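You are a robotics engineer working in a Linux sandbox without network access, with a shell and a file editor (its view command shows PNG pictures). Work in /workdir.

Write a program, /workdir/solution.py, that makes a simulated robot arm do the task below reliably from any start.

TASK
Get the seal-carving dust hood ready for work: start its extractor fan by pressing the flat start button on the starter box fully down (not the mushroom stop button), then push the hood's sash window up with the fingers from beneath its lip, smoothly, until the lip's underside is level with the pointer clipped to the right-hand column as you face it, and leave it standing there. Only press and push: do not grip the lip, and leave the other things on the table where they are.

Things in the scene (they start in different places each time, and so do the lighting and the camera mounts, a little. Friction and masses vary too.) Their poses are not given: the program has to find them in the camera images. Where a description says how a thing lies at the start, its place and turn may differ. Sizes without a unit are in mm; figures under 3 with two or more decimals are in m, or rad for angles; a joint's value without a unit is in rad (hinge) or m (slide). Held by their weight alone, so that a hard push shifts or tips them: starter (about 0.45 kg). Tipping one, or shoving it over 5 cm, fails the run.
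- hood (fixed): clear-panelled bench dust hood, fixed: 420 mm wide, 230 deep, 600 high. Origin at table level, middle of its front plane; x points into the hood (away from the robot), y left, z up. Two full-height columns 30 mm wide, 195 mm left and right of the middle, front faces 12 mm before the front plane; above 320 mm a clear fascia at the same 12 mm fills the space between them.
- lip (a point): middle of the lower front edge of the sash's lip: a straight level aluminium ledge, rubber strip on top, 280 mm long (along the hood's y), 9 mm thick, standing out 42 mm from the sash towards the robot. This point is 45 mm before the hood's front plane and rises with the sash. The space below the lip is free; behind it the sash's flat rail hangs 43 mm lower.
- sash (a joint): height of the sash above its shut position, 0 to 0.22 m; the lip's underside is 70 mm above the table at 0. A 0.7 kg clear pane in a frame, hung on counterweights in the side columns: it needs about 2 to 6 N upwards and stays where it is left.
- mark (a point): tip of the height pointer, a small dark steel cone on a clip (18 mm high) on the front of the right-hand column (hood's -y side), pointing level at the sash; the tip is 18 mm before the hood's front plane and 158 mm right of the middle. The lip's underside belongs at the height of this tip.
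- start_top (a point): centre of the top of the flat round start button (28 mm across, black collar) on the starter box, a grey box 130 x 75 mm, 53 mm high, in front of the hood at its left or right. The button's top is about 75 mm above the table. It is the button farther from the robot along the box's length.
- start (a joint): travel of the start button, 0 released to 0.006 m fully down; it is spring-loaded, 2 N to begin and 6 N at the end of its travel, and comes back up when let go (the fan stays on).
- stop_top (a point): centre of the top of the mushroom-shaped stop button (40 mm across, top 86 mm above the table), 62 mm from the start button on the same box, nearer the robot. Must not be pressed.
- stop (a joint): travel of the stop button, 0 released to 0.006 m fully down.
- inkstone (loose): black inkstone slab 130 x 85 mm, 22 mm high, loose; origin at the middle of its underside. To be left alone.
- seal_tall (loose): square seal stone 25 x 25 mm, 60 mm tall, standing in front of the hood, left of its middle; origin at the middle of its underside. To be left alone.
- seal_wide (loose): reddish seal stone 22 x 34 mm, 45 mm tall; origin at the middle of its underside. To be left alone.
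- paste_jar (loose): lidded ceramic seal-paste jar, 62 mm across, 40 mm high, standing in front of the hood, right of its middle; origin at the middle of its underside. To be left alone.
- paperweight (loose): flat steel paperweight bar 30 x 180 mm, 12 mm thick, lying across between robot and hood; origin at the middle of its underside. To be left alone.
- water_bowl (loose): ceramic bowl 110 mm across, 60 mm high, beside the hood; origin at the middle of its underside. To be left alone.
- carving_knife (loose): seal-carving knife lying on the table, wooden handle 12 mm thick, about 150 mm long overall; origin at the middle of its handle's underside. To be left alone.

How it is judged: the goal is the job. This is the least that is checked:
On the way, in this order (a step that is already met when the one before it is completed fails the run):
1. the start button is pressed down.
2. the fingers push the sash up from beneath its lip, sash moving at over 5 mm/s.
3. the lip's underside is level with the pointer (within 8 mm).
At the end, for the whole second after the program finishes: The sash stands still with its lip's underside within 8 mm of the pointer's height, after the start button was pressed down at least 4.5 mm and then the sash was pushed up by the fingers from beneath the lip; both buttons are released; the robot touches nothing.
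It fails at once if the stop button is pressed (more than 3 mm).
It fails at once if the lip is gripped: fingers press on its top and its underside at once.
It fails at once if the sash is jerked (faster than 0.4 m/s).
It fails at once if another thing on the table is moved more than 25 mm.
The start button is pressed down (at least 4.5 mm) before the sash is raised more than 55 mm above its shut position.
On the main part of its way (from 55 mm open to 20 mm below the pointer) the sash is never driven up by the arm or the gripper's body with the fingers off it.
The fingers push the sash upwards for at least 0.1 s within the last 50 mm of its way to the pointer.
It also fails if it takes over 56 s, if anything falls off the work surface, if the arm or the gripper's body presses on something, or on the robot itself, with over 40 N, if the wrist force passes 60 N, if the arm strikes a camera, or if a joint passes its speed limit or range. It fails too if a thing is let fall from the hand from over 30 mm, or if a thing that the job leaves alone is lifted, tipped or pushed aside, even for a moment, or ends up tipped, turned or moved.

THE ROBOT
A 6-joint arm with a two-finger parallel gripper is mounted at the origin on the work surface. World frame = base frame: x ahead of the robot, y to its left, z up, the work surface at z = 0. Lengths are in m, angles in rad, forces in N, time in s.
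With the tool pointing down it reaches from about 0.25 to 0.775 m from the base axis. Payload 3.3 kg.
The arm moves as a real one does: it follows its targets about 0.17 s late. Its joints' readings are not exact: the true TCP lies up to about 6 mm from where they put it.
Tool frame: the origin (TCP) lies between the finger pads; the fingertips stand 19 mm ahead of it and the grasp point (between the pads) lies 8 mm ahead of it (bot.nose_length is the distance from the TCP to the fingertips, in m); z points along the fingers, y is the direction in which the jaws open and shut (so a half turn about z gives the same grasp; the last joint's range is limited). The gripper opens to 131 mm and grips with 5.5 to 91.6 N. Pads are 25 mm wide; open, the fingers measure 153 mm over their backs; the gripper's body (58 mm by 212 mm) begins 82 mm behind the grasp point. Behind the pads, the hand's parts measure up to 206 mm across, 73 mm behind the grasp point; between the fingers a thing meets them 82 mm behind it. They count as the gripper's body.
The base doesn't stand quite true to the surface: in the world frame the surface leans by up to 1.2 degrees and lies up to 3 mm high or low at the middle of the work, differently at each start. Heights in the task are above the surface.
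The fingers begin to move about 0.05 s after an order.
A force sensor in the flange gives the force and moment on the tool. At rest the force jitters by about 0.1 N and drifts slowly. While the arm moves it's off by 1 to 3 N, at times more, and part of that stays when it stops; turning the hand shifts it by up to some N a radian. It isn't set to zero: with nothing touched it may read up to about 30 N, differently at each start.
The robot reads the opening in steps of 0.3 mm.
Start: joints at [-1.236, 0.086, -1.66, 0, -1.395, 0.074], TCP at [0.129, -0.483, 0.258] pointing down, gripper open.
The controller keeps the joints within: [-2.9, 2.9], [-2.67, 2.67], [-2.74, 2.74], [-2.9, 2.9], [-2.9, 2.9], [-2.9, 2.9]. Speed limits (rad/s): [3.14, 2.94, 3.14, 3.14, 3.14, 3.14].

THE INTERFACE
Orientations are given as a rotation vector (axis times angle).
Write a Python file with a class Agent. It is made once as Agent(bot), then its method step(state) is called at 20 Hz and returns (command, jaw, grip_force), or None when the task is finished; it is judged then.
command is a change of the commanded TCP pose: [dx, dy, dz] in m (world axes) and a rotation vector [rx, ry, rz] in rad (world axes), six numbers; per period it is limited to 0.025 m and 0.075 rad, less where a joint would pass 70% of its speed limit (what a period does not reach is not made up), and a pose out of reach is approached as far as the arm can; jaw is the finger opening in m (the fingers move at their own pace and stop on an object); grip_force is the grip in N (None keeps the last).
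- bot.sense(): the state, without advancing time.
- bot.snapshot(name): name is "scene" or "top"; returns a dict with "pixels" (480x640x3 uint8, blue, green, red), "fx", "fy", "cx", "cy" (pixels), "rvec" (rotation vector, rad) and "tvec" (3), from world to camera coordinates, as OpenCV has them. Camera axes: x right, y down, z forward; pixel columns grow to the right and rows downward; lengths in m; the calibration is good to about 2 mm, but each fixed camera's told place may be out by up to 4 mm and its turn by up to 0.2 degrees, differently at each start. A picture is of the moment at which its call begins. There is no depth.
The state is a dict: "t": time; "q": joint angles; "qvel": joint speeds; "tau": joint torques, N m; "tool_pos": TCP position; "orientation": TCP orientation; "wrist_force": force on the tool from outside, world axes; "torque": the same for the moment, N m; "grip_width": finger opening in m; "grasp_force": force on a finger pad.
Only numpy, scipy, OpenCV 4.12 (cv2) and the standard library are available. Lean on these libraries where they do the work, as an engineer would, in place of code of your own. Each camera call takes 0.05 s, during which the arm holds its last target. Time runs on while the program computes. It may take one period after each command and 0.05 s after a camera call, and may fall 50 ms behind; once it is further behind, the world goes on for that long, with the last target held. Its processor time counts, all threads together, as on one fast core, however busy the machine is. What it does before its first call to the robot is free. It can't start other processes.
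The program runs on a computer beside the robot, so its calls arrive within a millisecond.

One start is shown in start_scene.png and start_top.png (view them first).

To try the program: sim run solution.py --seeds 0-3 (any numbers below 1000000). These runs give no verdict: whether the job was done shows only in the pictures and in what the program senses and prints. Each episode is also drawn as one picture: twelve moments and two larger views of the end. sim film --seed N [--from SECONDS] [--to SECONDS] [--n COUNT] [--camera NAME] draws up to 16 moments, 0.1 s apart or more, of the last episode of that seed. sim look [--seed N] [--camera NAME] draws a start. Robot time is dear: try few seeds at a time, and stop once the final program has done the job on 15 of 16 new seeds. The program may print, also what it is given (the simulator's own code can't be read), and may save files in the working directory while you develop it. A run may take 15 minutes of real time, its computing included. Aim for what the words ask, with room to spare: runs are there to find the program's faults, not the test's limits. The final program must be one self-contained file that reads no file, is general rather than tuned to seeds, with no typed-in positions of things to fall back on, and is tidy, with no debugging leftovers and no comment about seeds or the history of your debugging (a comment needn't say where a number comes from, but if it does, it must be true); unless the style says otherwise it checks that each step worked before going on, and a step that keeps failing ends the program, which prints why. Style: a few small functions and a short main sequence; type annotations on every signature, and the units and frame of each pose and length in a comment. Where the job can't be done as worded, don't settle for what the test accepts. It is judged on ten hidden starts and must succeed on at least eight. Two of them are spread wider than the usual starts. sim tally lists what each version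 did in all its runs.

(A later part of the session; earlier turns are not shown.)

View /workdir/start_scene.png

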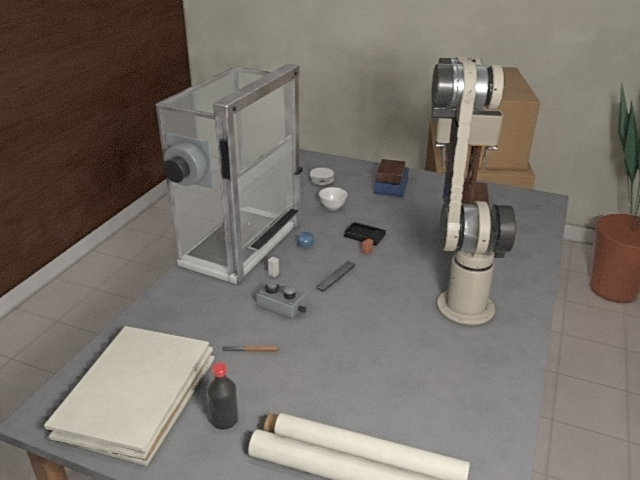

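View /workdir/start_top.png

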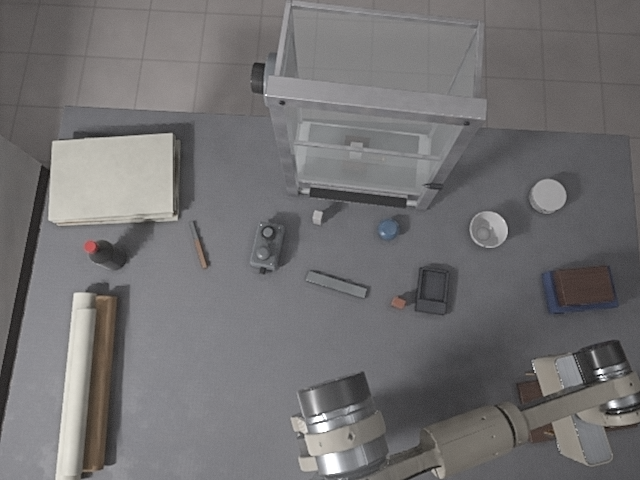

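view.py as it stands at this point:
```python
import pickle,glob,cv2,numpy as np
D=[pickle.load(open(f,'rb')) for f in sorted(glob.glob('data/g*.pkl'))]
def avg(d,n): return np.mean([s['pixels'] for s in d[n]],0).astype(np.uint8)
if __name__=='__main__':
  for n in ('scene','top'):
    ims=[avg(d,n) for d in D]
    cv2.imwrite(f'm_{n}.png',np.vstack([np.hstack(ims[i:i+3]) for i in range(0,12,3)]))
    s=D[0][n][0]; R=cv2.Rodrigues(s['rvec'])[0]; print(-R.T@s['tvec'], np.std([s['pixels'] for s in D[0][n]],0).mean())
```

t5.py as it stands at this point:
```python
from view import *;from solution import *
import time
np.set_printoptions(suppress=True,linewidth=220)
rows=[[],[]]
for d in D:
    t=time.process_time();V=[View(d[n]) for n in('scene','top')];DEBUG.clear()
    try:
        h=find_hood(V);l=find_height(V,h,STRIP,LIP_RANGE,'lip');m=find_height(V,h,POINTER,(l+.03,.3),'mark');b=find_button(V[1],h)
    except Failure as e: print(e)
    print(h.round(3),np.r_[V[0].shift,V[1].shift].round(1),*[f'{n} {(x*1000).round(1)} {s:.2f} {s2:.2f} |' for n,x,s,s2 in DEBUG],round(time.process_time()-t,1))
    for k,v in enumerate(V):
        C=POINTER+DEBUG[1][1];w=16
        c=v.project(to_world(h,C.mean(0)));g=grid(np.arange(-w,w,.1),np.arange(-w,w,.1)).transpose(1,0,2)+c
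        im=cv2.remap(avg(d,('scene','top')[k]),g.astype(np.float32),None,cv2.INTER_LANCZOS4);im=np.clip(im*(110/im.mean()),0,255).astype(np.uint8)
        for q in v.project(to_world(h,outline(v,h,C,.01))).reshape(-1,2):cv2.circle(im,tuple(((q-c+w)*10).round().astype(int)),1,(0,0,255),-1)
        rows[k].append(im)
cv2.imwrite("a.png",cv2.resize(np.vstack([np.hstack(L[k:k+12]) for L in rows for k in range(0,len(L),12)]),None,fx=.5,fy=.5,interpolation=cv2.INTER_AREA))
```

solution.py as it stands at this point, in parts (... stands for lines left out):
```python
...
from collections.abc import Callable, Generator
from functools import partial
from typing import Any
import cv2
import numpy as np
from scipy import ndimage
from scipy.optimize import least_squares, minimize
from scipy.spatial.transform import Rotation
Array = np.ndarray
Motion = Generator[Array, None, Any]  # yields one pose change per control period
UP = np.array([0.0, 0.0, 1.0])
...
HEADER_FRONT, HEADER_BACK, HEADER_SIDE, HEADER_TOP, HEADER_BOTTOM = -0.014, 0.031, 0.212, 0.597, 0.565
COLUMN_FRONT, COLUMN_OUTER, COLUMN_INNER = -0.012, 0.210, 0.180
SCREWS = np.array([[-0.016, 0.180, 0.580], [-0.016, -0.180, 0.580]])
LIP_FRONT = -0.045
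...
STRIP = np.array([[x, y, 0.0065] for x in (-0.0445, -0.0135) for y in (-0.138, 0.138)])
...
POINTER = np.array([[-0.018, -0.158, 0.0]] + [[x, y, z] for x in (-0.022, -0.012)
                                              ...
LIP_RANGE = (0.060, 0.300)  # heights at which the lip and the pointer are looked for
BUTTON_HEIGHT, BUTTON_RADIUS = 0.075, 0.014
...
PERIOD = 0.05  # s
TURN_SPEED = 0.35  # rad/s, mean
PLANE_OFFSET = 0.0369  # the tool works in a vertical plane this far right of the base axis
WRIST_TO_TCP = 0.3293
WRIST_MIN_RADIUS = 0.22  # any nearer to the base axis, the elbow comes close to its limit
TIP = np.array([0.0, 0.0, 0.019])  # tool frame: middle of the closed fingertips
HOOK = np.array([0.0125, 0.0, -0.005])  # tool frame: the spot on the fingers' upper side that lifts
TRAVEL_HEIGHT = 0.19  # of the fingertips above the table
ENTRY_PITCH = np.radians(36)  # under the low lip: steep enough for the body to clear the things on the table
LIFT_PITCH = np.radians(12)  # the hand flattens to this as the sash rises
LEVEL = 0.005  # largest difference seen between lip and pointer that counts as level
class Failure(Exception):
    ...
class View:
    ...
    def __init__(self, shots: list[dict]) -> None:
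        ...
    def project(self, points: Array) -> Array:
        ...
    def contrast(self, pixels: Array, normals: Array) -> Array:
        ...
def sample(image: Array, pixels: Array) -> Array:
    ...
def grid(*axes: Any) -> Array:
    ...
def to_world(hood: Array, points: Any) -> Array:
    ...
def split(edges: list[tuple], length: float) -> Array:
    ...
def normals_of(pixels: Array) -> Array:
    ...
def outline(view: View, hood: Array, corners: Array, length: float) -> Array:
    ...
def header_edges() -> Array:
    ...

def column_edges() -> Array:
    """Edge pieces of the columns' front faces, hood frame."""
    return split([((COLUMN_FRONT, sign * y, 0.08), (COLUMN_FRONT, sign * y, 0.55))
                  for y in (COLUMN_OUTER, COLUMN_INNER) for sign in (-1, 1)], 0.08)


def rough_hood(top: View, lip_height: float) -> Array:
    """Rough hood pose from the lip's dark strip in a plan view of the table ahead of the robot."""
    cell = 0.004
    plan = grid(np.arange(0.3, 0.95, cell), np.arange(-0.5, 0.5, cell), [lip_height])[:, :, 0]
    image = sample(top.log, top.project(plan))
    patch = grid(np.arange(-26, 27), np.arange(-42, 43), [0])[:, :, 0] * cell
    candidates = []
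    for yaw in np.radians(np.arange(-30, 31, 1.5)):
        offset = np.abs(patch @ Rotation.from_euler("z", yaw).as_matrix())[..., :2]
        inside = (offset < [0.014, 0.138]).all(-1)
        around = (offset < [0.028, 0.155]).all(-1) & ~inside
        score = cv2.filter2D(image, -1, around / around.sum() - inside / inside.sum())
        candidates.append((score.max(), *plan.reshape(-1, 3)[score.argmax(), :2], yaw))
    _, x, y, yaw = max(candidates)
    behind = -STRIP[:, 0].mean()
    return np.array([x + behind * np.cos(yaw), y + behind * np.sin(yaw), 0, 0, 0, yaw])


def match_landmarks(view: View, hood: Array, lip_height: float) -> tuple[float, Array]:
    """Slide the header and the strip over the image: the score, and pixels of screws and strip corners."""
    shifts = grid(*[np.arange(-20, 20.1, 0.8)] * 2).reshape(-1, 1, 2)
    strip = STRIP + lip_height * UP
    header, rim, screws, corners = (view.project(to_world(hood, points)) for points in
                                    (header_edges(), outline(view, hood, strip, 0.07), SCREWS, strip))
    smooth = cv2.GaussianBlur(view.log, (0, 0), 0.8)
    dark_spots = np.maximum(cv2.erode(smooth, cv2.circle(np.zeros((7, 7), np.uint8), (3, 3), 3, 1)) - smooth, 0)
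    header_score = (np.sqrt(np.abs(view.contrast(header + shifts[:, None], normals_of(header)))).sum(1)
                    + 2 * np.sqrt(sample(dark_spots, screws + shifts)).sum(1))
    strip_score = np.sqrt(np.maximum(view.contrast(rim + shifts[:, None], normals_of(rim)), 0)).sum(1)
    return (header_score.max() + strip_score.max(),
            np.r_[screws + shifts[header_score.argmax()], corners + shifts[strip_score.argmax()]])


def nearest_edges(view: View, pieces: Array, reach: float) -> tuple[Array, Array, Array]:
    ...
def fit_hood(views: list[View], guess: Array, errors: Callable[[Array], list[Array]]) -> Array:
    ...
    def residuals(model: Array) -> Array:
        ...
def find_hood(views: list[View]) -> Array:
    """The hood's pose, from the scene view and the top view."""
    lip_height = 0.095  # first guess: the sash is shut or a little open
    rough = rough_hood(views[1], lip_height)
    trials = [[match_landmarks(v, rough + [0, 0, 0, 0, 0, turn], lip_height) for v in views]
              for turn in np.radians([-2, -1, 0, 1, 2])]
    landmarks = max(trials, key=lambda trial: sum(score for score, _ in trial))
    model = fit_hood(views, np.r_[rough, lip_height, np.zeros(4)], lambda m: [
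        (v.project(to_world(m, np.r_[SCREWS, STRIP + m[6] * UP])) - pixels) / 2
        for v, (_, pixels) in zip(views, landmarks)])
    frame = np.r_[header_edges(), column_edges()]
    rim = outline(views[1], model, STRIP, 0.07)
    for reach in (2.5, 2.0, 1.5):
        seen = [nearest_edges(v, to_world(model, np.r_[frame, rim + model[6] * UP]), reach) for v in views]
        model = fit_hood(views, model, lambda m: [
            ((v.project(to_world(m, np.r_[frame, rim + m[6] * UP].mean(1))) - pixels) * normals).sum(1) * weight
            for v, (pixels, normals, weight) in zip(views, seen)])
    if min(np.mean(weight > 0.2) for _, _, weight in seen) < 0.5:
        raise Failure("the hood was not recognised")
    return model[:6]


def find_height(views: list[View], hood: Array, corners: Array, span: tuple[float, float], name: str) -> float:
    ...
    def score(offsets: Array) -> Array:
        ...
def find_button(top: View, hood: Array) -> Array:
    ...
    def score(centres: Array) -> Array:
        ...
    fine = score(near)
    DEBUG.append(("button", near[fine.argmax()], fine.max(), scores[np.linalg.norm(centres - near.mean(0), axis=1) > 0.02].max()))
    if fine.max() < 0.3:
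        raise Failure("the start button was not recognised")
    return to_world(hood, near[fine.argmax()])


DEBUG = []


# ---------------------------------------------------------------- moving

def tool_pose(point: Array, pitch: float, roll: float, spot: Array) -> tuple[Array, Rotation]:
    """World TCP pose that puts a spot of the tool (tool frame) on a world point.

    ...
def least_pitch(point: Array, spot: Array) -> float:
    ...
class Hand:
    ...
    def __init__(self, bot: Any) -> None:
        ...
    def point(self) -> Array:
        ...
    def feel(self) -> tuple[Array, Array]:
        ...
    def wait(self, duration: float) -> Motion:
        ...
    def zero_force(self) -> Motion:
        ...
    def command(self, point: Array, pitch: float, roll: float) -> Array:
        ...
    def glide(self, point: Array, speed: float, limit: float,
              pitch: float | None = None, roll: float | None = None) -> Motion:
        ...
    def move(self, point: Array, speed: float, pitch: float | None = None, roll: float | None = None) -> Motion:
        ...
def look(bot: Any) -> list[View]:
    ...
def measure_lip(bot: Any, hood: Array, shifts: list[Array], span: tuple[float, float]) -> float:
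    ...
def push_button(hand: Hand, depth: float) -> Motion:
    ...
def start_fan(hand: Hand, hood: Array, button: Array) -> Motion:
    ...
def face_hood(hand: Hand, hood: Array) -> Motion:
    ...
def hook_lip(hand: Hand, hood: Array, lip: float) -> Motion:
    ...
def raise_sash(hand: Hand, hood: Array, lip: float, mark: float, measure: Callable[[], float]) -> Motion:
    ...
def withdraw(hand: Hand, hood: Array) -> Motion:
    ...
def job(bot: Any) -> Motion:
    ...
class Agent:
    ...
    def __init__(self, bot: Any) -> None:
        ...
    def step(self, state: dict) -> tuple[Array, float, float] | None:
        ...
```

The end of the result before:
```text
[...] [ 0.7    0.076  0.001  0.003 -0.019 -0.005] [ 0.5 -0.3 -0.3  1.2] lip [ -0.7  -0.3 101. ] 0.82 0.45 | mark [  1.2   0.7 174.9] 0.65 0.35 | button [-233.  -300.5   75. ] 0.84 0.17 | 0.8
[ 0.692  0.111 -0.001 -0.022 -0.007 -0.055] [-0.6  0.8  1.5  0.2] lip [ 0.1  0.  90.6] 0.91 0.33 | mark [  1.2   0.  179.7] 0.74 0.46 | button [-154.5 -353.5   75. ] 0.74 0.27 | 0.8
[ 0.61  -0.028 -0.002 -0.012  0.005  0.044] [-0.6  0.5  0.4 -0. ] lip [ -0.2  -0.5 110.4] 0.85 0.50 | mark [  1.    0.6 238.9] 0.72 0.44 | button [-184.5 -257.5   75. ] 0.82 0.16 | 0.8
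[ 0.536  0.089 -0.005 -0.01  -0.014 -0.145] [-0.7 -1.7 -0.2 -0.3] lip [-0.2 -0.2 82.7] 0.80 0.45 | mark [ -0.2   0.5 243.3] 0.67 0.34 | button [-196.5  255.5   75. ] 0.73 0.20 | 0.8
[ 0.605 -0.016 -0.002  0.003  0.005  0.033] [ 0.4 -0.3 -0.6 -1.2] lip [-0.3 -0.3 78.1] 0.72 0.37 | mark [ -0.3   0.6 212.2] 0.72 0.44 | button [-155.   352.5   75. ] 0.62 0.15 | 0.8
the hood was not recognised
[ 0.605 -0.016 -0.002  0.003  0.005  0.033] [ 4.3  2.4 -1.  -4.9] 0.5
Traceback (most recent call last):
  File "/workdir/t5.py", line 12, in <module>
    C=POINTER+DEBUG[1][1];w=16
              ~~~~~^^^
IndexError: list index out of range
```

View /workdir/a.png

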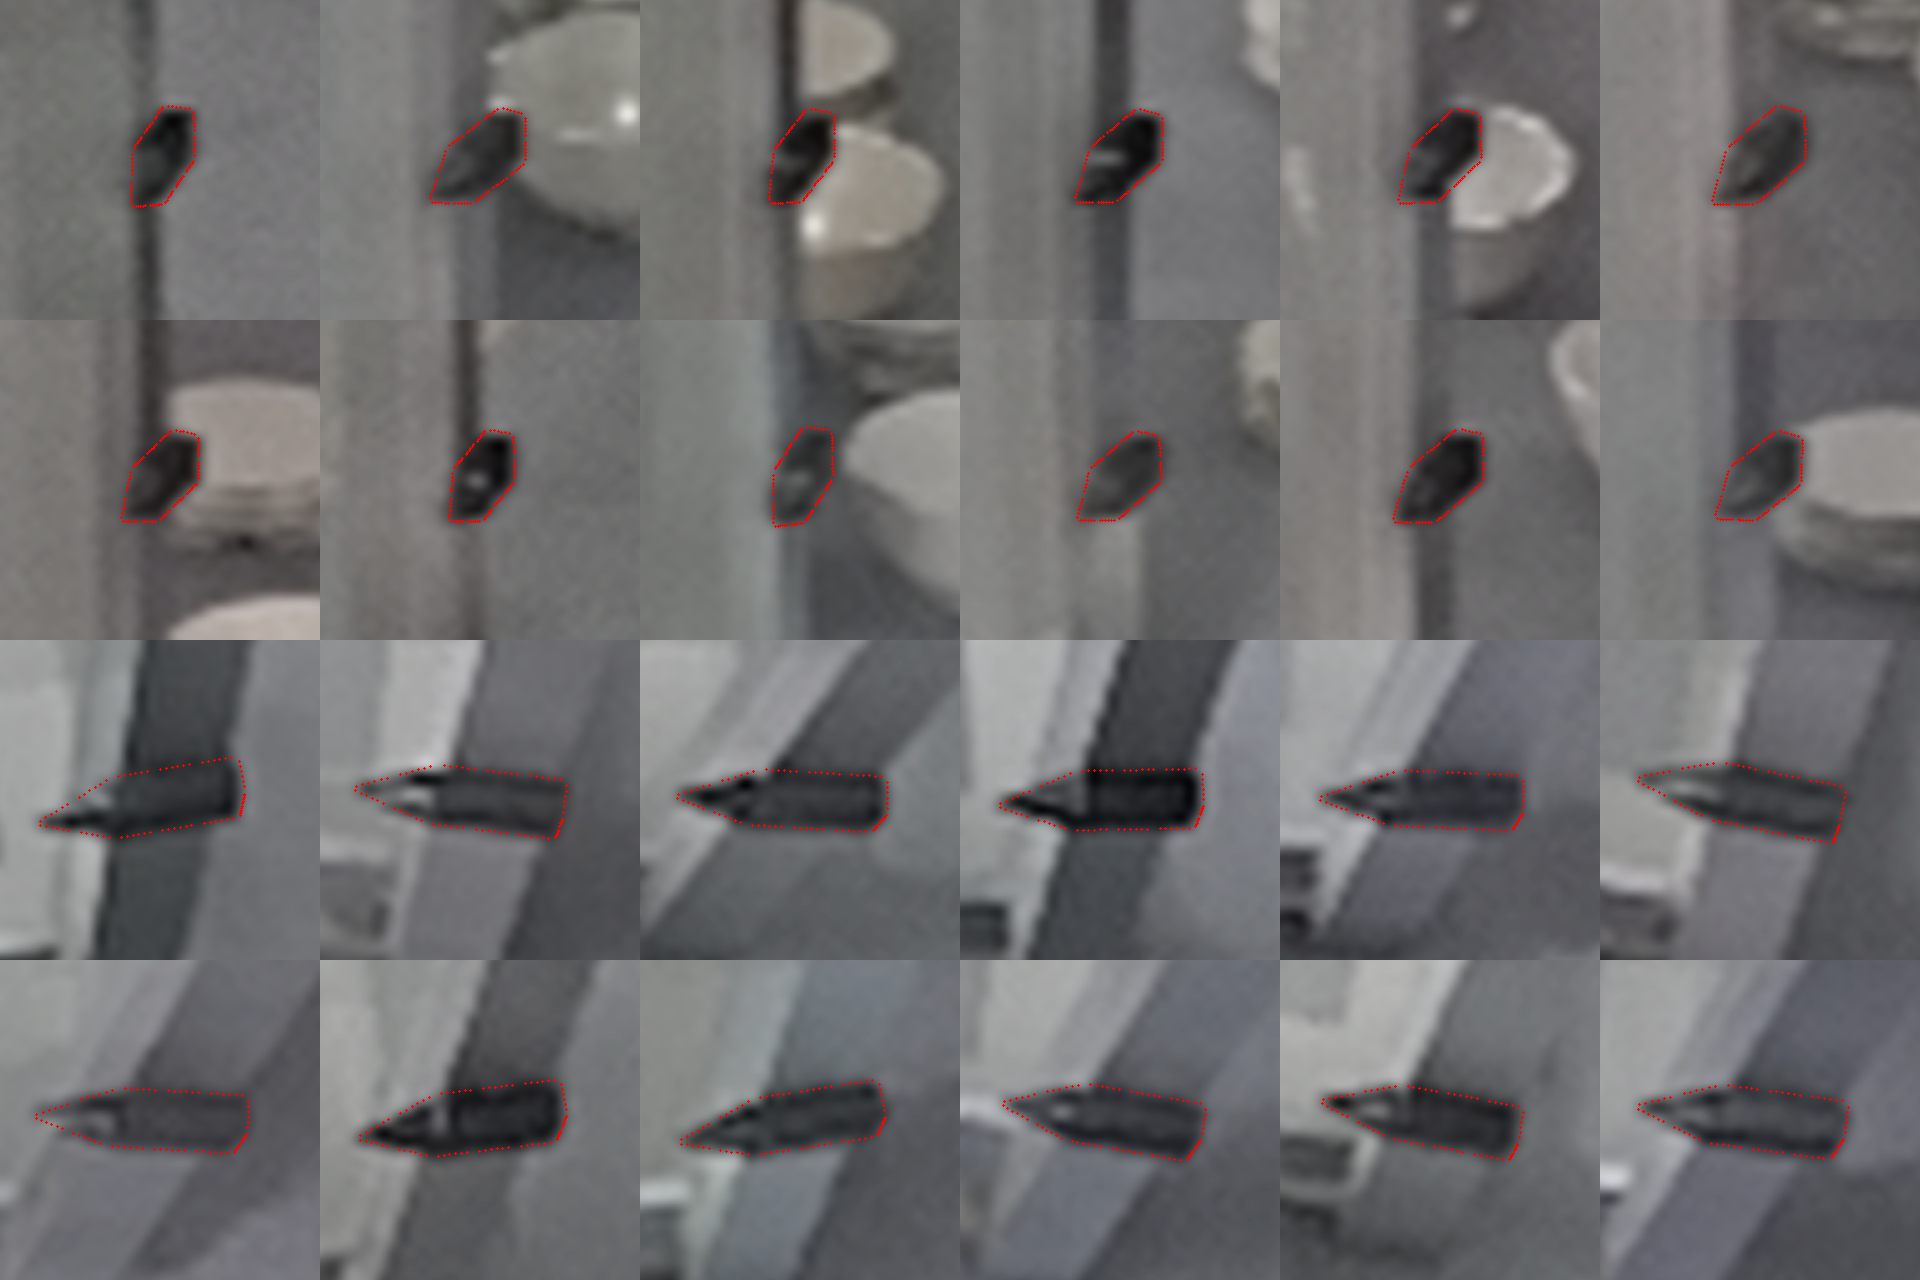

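```bash
cd /workdir; cat > t6.py <<'E'
from view import *;from solution import *
import sys
np.set_printoptions(suppress=True,linewidth=220)
for i,d in enumerate(D[26:],26):
    V=[View(d[n]) for n in('scene','top')]
    try: find_hood(V)
    except Failure as e: print(i,e)
d=D[26];V=[View(d[n]) for n in('scene','top')];r=rough_hood(V[1],.095);print(r)
o=[]
for n,v in zip(('scene','top'),V):
    im=cv2.resize(avg(d,n),None,fx=1.6,fy=1.6)
    for p in match_landmarks(v,r,.095)[1]:cv2.circle(im,tuple((p*1.6).astype(int)),2,(0,0,255),-1)
    o.append(im)
cv2.imwrite('a.png',np.hstack(o))
E
python3 t6.py
```

View /workdir/a.png

```text
26 the hood was not recognised
[0.977 0.452 0.    0.    0.    0.   ]
```

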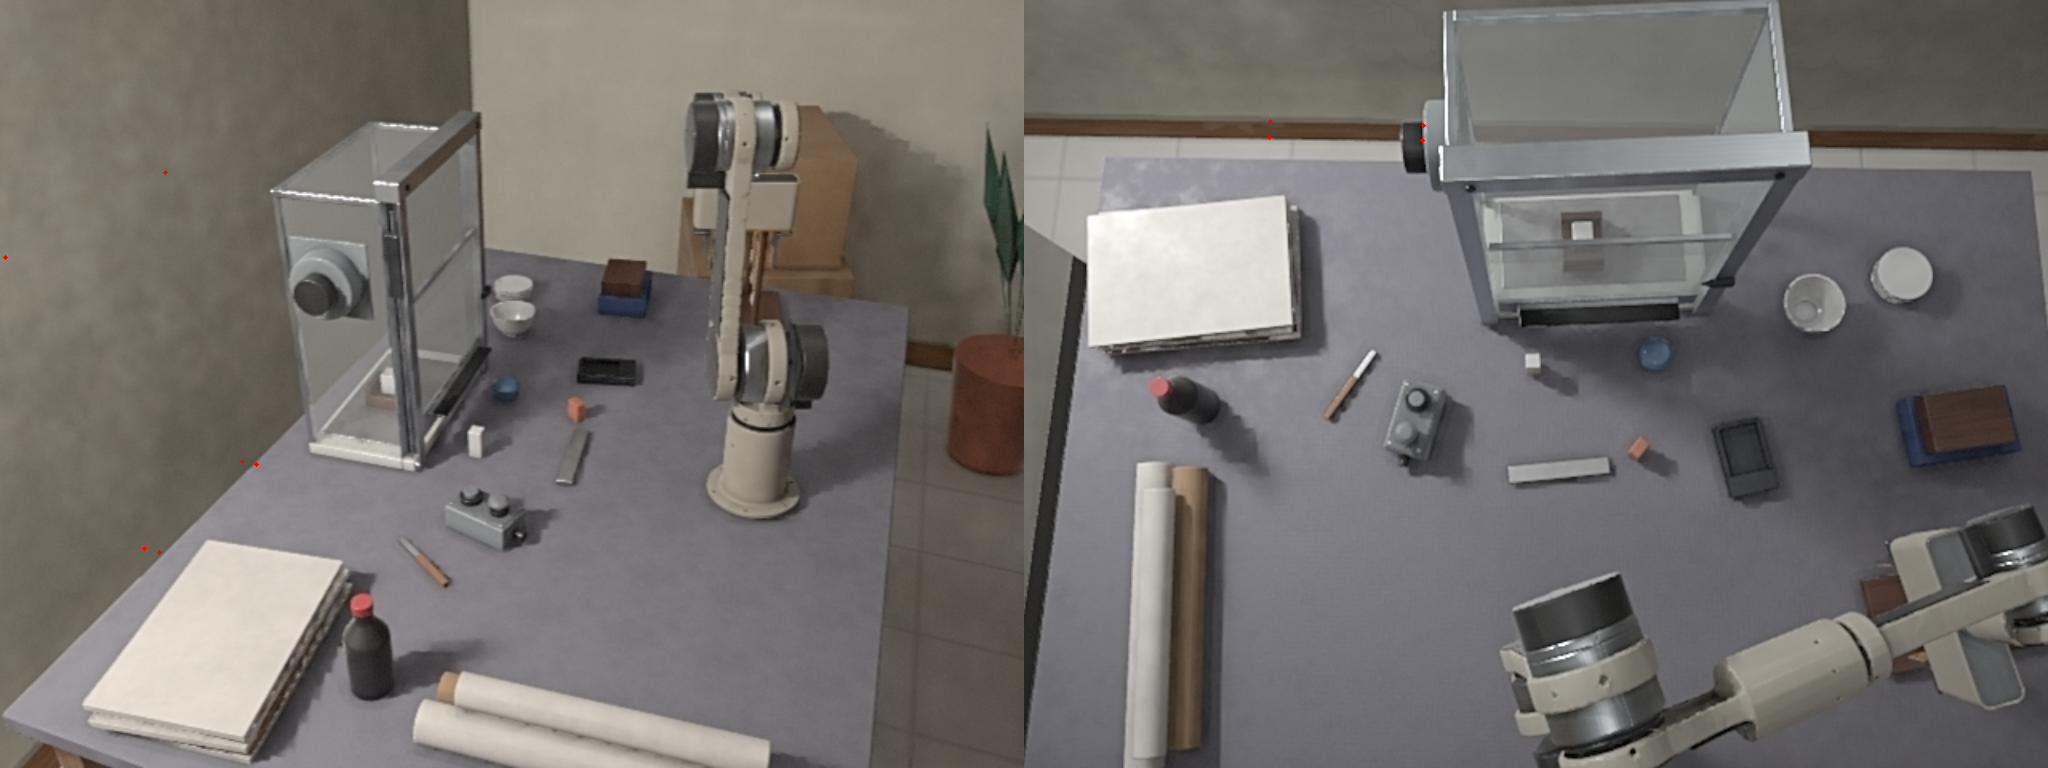

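```bash
cd /workdir; python3 - <<'E'
s=open('solution.py').read()
def rep(a,b):
    global s
    assert a in s,a
    s=s.replace(a,b)
i=s.index("def rough_hood");j=s.index("def match_landmarks")
s=s[:i]+'''def rough_hoods(top: View, lip_height: float) -> list[Array]:
    """A few candidate hood poses, from dark bars the size of the lip's strip in a plan view of the table."""
    cell = 0.004
    plan = grid(np.arange(0.3, 0.85, cell), np.arange(-0.5, 0.5, cell), [lip_height])[:, :, 0]
    image = sample(top.log, top.project(plan))
    patch = grid(np.arange(-26, 27), np.arange(-42, 43), [0])[:, :, 0] * cell
    yaws = np.radians(np.arange(-30, 31, 1.5))
    scores = []
    for yaw in yaws:
        across, along, _ = np.abs(patch @ Rotation.from_euler("z", yaw).as_matrix()).transpose(2, 0, 1)
        bar = (across < 0.014) & (along < 0.138)
        sides = (across < 0.028) & (along < 0.138) & ~bar
        ends = (across < 0.014) & (along < 0.155) & ~bar
        scores.append(cv2.filter2D(image, -1, 0.6 * sides / sides.sum() + 0.4 * ends / ends.sum() - bar / bar.sum()))
    best, best_yaw = np.max(scores, axis=0), yaws[np.argmax(scores, axis=0)]
    peaks = np.argwhere(best == ndimage.maximum_filter(best, size=25))
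    poses = []
    for peak in sorted(map(tuple, peaks), key=best.__getitem__)[-3:]:
        yaw = best_yaw[peak]
        origin = plan[peak][:2] - STRIP[:, 0].mean() * np.array([np.cos(yaw), np.sin(yaw)])
        poses.append(np.r_[origin, 0, 0, 0, yaw])
    return poses


'''+s[j:]
rep('''    rough = rough_hood(views[1], lip_height)
    trials = [[match_landmarks(v, rough + [0, 0, 0, 0, 0, turn], lip_height) for v in views]
              for turn in np.radians([-2, -1, 0, 1, 2])]
    landmarks = max(trials, key=lambda trial: sum(score for score, _ in trial))
''','''
    def agreement(pose: Array) -> float:
        return sum(match_landmarks(v, pose, lip_height)[0] for v in views)

    rough = max(rough_hoods(views[1], lip_height), key=agreement)
    rough = max((rough + [0, 0, 0, 0, 0, turn] for turn in np.radians([-2, -1, 0, 1, 2])), key=agreement)
    landmarks = [match_landmarks(v, rough, lip_height)[1] for v in views]
''')
rep("for v, (_, pixels) in zip(views, landmarks)","for v, pixels in zip(views, landmarks)")
rep("    if min(np.mean(weight > 0.2) for _, _, weight in seen) < 0.5:","    DEBUG2.append([np.mean(weight > 0.2) for _, _, weight in seen])\n    if min(np.mean(weight > 0.2) for _, _, weight in seen) < 0.5:")
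rep("DEBUG = []","DEBUG = []\nDEBUG2 = []")
open('solution.py','w').write(s)
E
sed -i 's/round(time.process_time()-t,1))/round(time.process_time()-t,1),np.round(DEBUG2[-1],2))/' t5.py; python3 t5.py | cut -c1-230
cat > t7.py <<'E'
from view import *;from solution import *
rng=np.random.default_rng(0)
def run(d,f):
    V=[View([f(dict(s),n) for s in d[n][:3]]) for n in('scene','top')]
    h=find_hood(V);l=find_height(V,h,STRIP,LIP_RANGE,'lip');m=find_height(V,h,POINTER,(l+.03,.3),'mark');return np.r_[m-l,find_button(V[1],h),to_world(h,[-.045,0,l])]
for i,d in enumerate(D):
    a=run(d,lambda s,n:s)
    sh={n:rng.uniform(-2.5,2.5,2) for n in('scene','top')}
    def bad(s,n):
        s['pixels']=np.clip(s['pixels']*.6+rng.normal(0,3,(480,640,1)),0,255).astype(np.uint8);s['cx']+=sh[n][0];s['cy']+=sh[n][1];return s
    try:print(i,((run(d,bad)-a)*1000).round(1))
    except Failure as e:print(i,e,DEBUG[-1])
E
python3 t7.py
```

View /workdir/a.png

```text
[ 0.629  0.111 -0.007  0.002  0.018  0.135] [ 0.8  1.3 -0.4  1.6] lip [-1.5 -0.  91.3] 0.68 0.50 | mark [ -0.2   0.7 244.6] 0.66 0.38 | button [-143.  260.   75.] 0.70 0.17 | 1.1 [0.92 0.98]
[ 0.61   0.07  -0.001  0.011  0.004 -0.147] [ 2.7  1.3 -0.6 -1. ] lip [ -0.3  -0.5 101.9] 0.82 0.41 | mark [  0.3   0.8 222.7] 0.65 0.26 | button [-126.5 -325.    75. ] 0.78 0.21 | 1.1 [0.98 0.96]
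[ 0.568 -0.034 -0.002  0.001 -0.02   0.021] [-0.6 -0.1  0.3  0.5] lip [-0.3 -0.7 77.2] 0.68 0.34 | mark [  0.9   0.6 210.2] 0.73 0.49 | button [-155.  -265.5   75. ] 0.86 0.20 | 1.1 [0.88 0.98]
[ 0.651  0.03  -0.006  0.012  0.002 -0.07 ] [-1.6 -0.5 -0.3  0.1] lip [-0.4 -0.4 71.8] 0.84 0.43 | mark [  0.1   0.4 203.5] 0.75 0.39 | button [-186. -328.   75.] 0.67 0.16 | 1.1 [0.98 1.  ]
[ 0.571 -0.015 -0.004  0.012  0.    -0.125] [ 1.4  3.5 -0.  -0.5] lip [ 0.   0.1 76.6] 0.73 0.36 | mark [  0.9   0.3 185.4] 0.71 0.43 | button [-127. -296.   75.] 0.90 0.20 | 1.1 [0.94 0.98]
[ 0.593  0.11  -0.004 -0.008  0.011 -0.132] [-1.   0.   0.3  0.8] lip [-0.7  0.3 76.8] 0.72 0.36 | mark [  1.    0.5 238.4] 0.61 0.37 | button [-232.5  274.    75. ] 0.62 0.25 | 1.1 [0.98 0.98]
[ 0.619 -0.035 -0.001 -0.001  0.01  -0.04 ] [-1.6 -0.3  0.8  1.2] lip [-0.1 -0.4 83.8] 0.81 0.44 | mark [  0.9   0.1 226.5] 0.60 0.29 | button [-196.5 -268.5   75. ] 0.73 0.17 | 1.1 [0.94 0.92]
[ 0.68   0.    -0.007 -0.009  0.017  0.082] [ 0.9  1.6 -0.4 -0.9] lip [  0.   -0.2 109.3] 0.92 0.44 | mark [  0.4   0.5 245.3] 0.77 0.30 | button [-255.5 -250.5   75. ] 0.87 0.20 | 1.1 [0.96 1.  ]
[ 0.584  0.045 -0.005 -0.003  0.008  0.084] [ 0.2 -1.1 -0.6  0.8] lip [-0.1 -0.1 87.6] 0.75 0.49 | mark [  0.8   0.4 206.3] 0.66 0.48 | button [-212. -347.   75.] 0.90 0.20 | 1.1 [0.78 0.94]
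[ 0.691 -0.06  -0.003  0.013 -0.008 -0.087] [ 0.7  0.7  0.1 -0.4] lip [ -0.7  -0.6 105.4] 0.79 0.45 | mark [  1.1   0.4 168.6] 0.66 0.33 | button [-196.  241.   75.] 0.80 0.18 | 1.2 [0.98 0.96]
[ 0.581  0.046 -0.005 -0.01  -0.005 -0.145] [-1.1  1.1  0.5  0.6] lip [-0.3 -0.3 79.3] 0.74 0.35 | mark [  0.7   0.9 176.4] 0.73 0.42 | button [-168.5  286.5   75. ] 0.60 0.24 | 1.1 [0.96 0.96]
[ 0.655 -0.047 -0.006  0.005  0.013 -0.113] [-0.2 -0.3 -0.2  1.1] lip [ -0.7  -0.7 103.9] 0.74 0.46 | mark [  0.9   0.6 229.2] 0.59 0.35 | button [-256.   320.5   75. ] 0.70 0.18 | 1.1 [0.96 0.92]
[ 0.685  0.1   -0.003 -0.011 -0.018  0.024] [-1.5 -0.5  1.  -0. ] lip [-0.3  0.2 86.4] 0.74 0.35 | mark [  0.7   0.2 246.2] 0.66 0.35 | button [-223.  -296.5   75. ] 0.88 0.16 | 1.1 [0.96 1.  ]
[ 0.68  -0.031 -0.004 -0.    -0.009  0.108] [ 1.1 -1.9 -0.7 -0.6] lip [-0.1 -0.3 99.6] 0.84 0.36 | mark [  0.7   0.9 193. ] 0.75 0.44 | button [-116.5  345.    75. ] 0.78 0.23 | 1.1 [0.9  0.94]
[ 0.565  0.025 -0.006  0.01   0.004 -0.059] [ 1.1  1.6 -0.5 -0.8] lip [-0.4 -0.3 97.1] 0.77 0.40 | mark [  0.2   1.  249.2] 0.66 0.34 | button [-143.   272.5   75. ] 0.60 0.22 | 1.1 [0.9  0.98]
[ 0.675 -0.081 -0.005 -0.007  0.009 -0.143] [ 0.4 -0.6  0.2  0.5] lip [ -0.3  -0.2 106.4] 0.79 0.40 | mark [  0.8   0.6 238.2] 0.46 0.19 | button [-154.5 -334.5   75. ] 0.53 0.19 | 1.1 [0.96 0.92]
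[ 0.643 -0.018 -0.008  0.004  0.008 -0.117] [ 0.1 -1.7 -0.7  1.7] lip [-0.8 -0.4 88. ] 0.83 0.47 | mark [  0.6   0.7 232.5] 0.67 0.23 | button [-157.  -325.5   75. ] 1.04 0.16 | 1.1 [0.94 0.94]
[ 0.623 -0.044 -0.008 -0.011  0.008  0.067] [-1.1 -0.   0.5 -0.4] lip [ -0.1  -0.  110.9] 0.88 0.53 | mark [  0.3   0.4 205.7] 0.63 0.38 | button [-236.  -302.5   75. ] 0.69 0.24 | 1.0 [0.94 0.94]
[ 0.684  0.066 -0.003 -0.003  0.008 -0.003] [ 1.2 -1.4 -1.1 -0.8] lip [-0.9 -0.5 92.8] 0.74 0.41 | mark [  0.2   1.1 247.3] 0.56 0.17 | button [-184.5  248.    75. ] 0.72 0.21 | 1.0 [0.96 1.  ]
[ 0.633 -0.058 -0.004  0.008 -0.013 -0.014] [-1.3 -0.6 -0.4  0. ] lip [ 0.1 -0.5 76.2] 0.85 0.48 | mark [  0.3   0.4 194.7] 0.72 0.29 | button [-191.5 -275.5   75. ] 0.76 0.23 | 1.0 [1.   0.98]
[ 0.674 -0.082  0.     0.004 -0.014 -0.049] [ 1.3 -0.6 -0.6 -0.4] lip [  0.2  -0.3 106.2] 0.81 0.33 | mark [  1.1   0.2 208.9] 0.65 0.31 | button [-224.5  283.    75. ] 0.78 0.14 | 1.0 [0.92 0.96]
[ 0.7    0.076  0.001  0.003 -0.019 -0.005] [ 0.5 -0.3 -0.3  1.2] lip [ -0.7  -0.3 101. ] 0.82 0.45 | mark [  1.2   0.7 174.9] 0.65 0.35 | button [-233.  -300.5   75. ] 0.84 0.17 | 1.0 [0.98 0.98]
[ 0.692  0.111 -0.001 -0.022 -0.007 -0.055] [-0.6  0.8  1.5  0.3] lip [ 0.1 -0.1 90.5] 0.91 0.32 | mark [  1.2  -0.1 179.6] 0.74 0.46 | button [-154.5 -353.5   75. ] 0.74 0.27 | 1.1 [0.98 0.94]
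[ 0.61  -0.028 -0.002 -0.012  0.005  0.044] [-0.6  0.5  0.4 -0. ] lip [ -0.2  -0.5 110.4] 0.85 0.50 | mark [  1.    0.6 238.9] 0.72 0.44 | button [-184.5 -257.5   75. ] 0.82 0.16 | 1.0 [0.9  0.94]
[ 0.536  0.089 -0.005 -0.01  -0.014 -0.145] [-0.7 -1.7 -0.2 -0.3] lip [-0.2 -0.2 82.7] 0.80 0.45 | mark [ -0.2   0.5 243.3] 0.67 0.34 | button [-196.5  255.5   75. ] 0.73 0.20 | 1.1 [1.   0.98]
[ 0.605 -0.016 -0.002  0.003  0.005  0.033] [ 0.4 -0.3 -0.6 -1.2] lip [-0.3 -0.3 78.1] 0.72 0.37 | mark [ -0.3   0.6 212.2] 0.72 0.44 | button [-155.   352.5   75. ] 0.62 0.15 | 1.0 [0.9  0.96]
[ 0.643 -0.056 -0.003 -0.014 -0.008  0.061] [-1.5  0.4  1.2 -0. ] lip [-0.4 -0.7 90.1] 0.84 0.42 | mark [  1.2  -0.3 204.5] 0.73 0.44 | button [-159.5  324.    75. ] 0.86 0.21 | 1.0 [0.96 0.96]
[ 0.619 -0.049 -0.004 -0.01   0.007  0.094] [-0.8 -2.4 -0.7 -0.2] lip [-0.3 -0.  89.3] 0.72 0.39 | mark [  1.1   0.7 222.9] 0.73 0.46 | button [-227.5 -309.    75. ] 0.76 0.22 | 1.1 [0.96 0.98]
[ 0.656  0.057 -0.004  0.001 -0.002  0.133] [ 0.3 -0.7 -0.3  0.5] lip [-0.4 -0.5 96.3] 0.85 0.53 | mark [  0.6   0.4 195.7] 0.67 0.33 | button [-125.5  278.5   75. ] 0.39 0.17 | 1.1 [0.94 0.96]
[ 0.696 -0.086 -0.006  0.013  0.005 -0.046] [ 1.   1.3 -0.3  0.1] lip [-0.8 -0.7 89.5] 0.71 0.37 | mark [  0.5   0.9 231.8] 0.53 0.21 | button [-223. -263.   75.] 0.87 0.25 | 1.1 [0.98 0.94]
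[ 0.665 -0.063 -0.005  0.008 -0.    -0.106] [ 1.1 -0.5 -0.4 -0. ] lip [-0.3 -0.3 75.4] 0.87 0.45 | mark [ -0.2   0.9 220.8] 0.68 0.27 | button [-196.5 -334.    75. ] 0.84 0.20 | 1.1 [0.98 0.86]
[ 0.667  0.01  -0.003  0.006 -0.001 -0.089] [ 0.3  1.3 -0.2  0.2] lip [ -0.5  -0.4 109.6] 0.75 0.35 | mark [  0.3   1.  229.8] 0.59 0.18 | button [-240.5  257.    75. ] 0.74 0.18 | 1.1 [0.94 0.98]
[ 0.64  -0.104 -0.009 -0.015  0.011  0.044] [ 0.1 -1.9 -0.  -0.1] lip [ 0.  -0.6 84.5] 0.81 0.34 | mark [  1.1  -0.1 213.4] 0.74 0.46 | button [-227.5 -258.    75. ] 0.82 0.19 | 1.0 [0.88 0.9 ]
[ 0.586 -0.09  -0.005 -0.     0.002  0.02 ] [-0.1  1.5 -0.   0.5] lip [-0.3 -0.1 86.9] 0.84 0.43 | mark [  0.3   0.4 206.4] 0.67 0.33 | button [-174.5 -275.5   75. ] 0.62 0.16 | 1.1 [0.86 0.9 ]
[ 0.634 -0.116 -0.005 -0.009 -0.    -0.091] [-0.1  0.7  0.4  1.2] lip [-0.  -0.2 76.5] 0.76 0.30 | mark [  0.4   0.3 237.1] 0.66 0.27 | button [-215.   336.5   75. ] 0.57 0.16 | 1.0 [1.  0.9]
[ 0.634 -0.131 -0.004  0.007  0.009 -0.094] [ 1.8 -0.3 -0.4 -0.2] lip [-0.4 -0.6 82.3] 0.83 0.35 | mark [  0.3   0.5 250.1] 0.72 0.38 | button [-211.   339.5   75. ] 0.66 0.17 | 1.1 [0.98 0.98]
0 [ 0.1 -2.6 -2.8 -0.7 -2.3 -2.8 -1.5]
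1 [ 0.3  2.8 -6.9  3.1  3.4 -7.  -0.7]
2 [ 0.7  0.2 -2.8  0.4  0.4 -2.8 -1.2]
3 [-0.9 -2.5  3.5  0.1 -3.3  3.1  2.8]
4 [-1.1  0.1  0.7 -1.3 -0.1  0.7 -0.2]
5 [ 0.4  2.4 -1.  -0.4  2.9 -1.6 -0.6]
6 [-0.1  3.3  4.2 -1.7  3.3  4.5 -0.5]
7 [-0.1  0.5  2.2 -0.2  0.7  2.3  0.6]
8 [ 0.   1.1 -0.9 -0.3  1.1 -0.4 -0.6]
9 [-0.4 -0.8 -0.6 -0.9 -0.5 -0.7 -1. ]
10 [-0.1  0.3 -4.4 -0.6  0.4 -4.6 -0.9]
11 [ 0.5  0.5 -2.6 -0.9  0.6 -2.8 -1. ]
12 [ 0.1  0.2 -2.3 -0.5  0.9 -1.9 -2. ]
13 [ 0.   3.2 -2.7  0.4  2.9 -2.7  1. ]
14 [ 0.1  3.4  3.6 -0.9  3.8  3.2 -1. ]
15 [ 0.6  2.1 -3.6  1.3  2.4 -3.7 -0.7]
16 [ 0.4  0.5 -3.8  1.6  1.5 -4.1 -1.1]
17 [ 0.  -2.9  4.3 -0.8 -3.6  4.3  1.3]
18 [-0.7  0.3  5.1  0.1  0.3  4.9  0.6]
19 [ 0.3  3.7 -0.  -0.6  4.1 -0.  -1.3]
20 [ 0.3  5.3  0.1  0.4  5.1 -0.4  0.8]
21 [-0.4 -0.5  4.1 -1.1 -0.8  4.   0.7]
22 [-0.3 -0.8  2.1 -1.2 -0.9  2.1 -0.5]
23 [ 0.1  0.9  0.1  1.   0.9 -0.4  0.9]
24 [-0.2  0.7  1.6  1.7 -0.2  1.8  2.7]
25 [ 0.  -0.6 -1.9 -1.2 -0.9 -2.  -1.4]
26 [-0.6 -3.3  4.4  0.9 -3.5  4.9  0.8]
27 [ 1.   2.6 -6.4  1.3  3.4 -6.1 -2.1]
28 [ 0.1 -1.7  0.6 -0.3 -1.6  0.6 -0.3]
29 [ 0.2  0.  -5.2  0.8  0.  -5.  -1.3]
30 [-0.4 -2.7 -2.7 -0.3 -2.6 -3.  -1.9]
31 [ 1.   5.9 -2.4 -0.3  5.7 -2.9 -0.4]
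32 [-0.4  0.3  5.4  0.1 -0.2  5.3  2.9]
33 [-0.2 -3.8  2.6 -1.4 -4.2  2.6  0. ]
34 [-0.6 -4.4 -5.6 -0.5 -4.1 -5.   0.2]
35 [-0.6 -2.4  0.8 -0.5 -2.4  0.8 -0.2]
```

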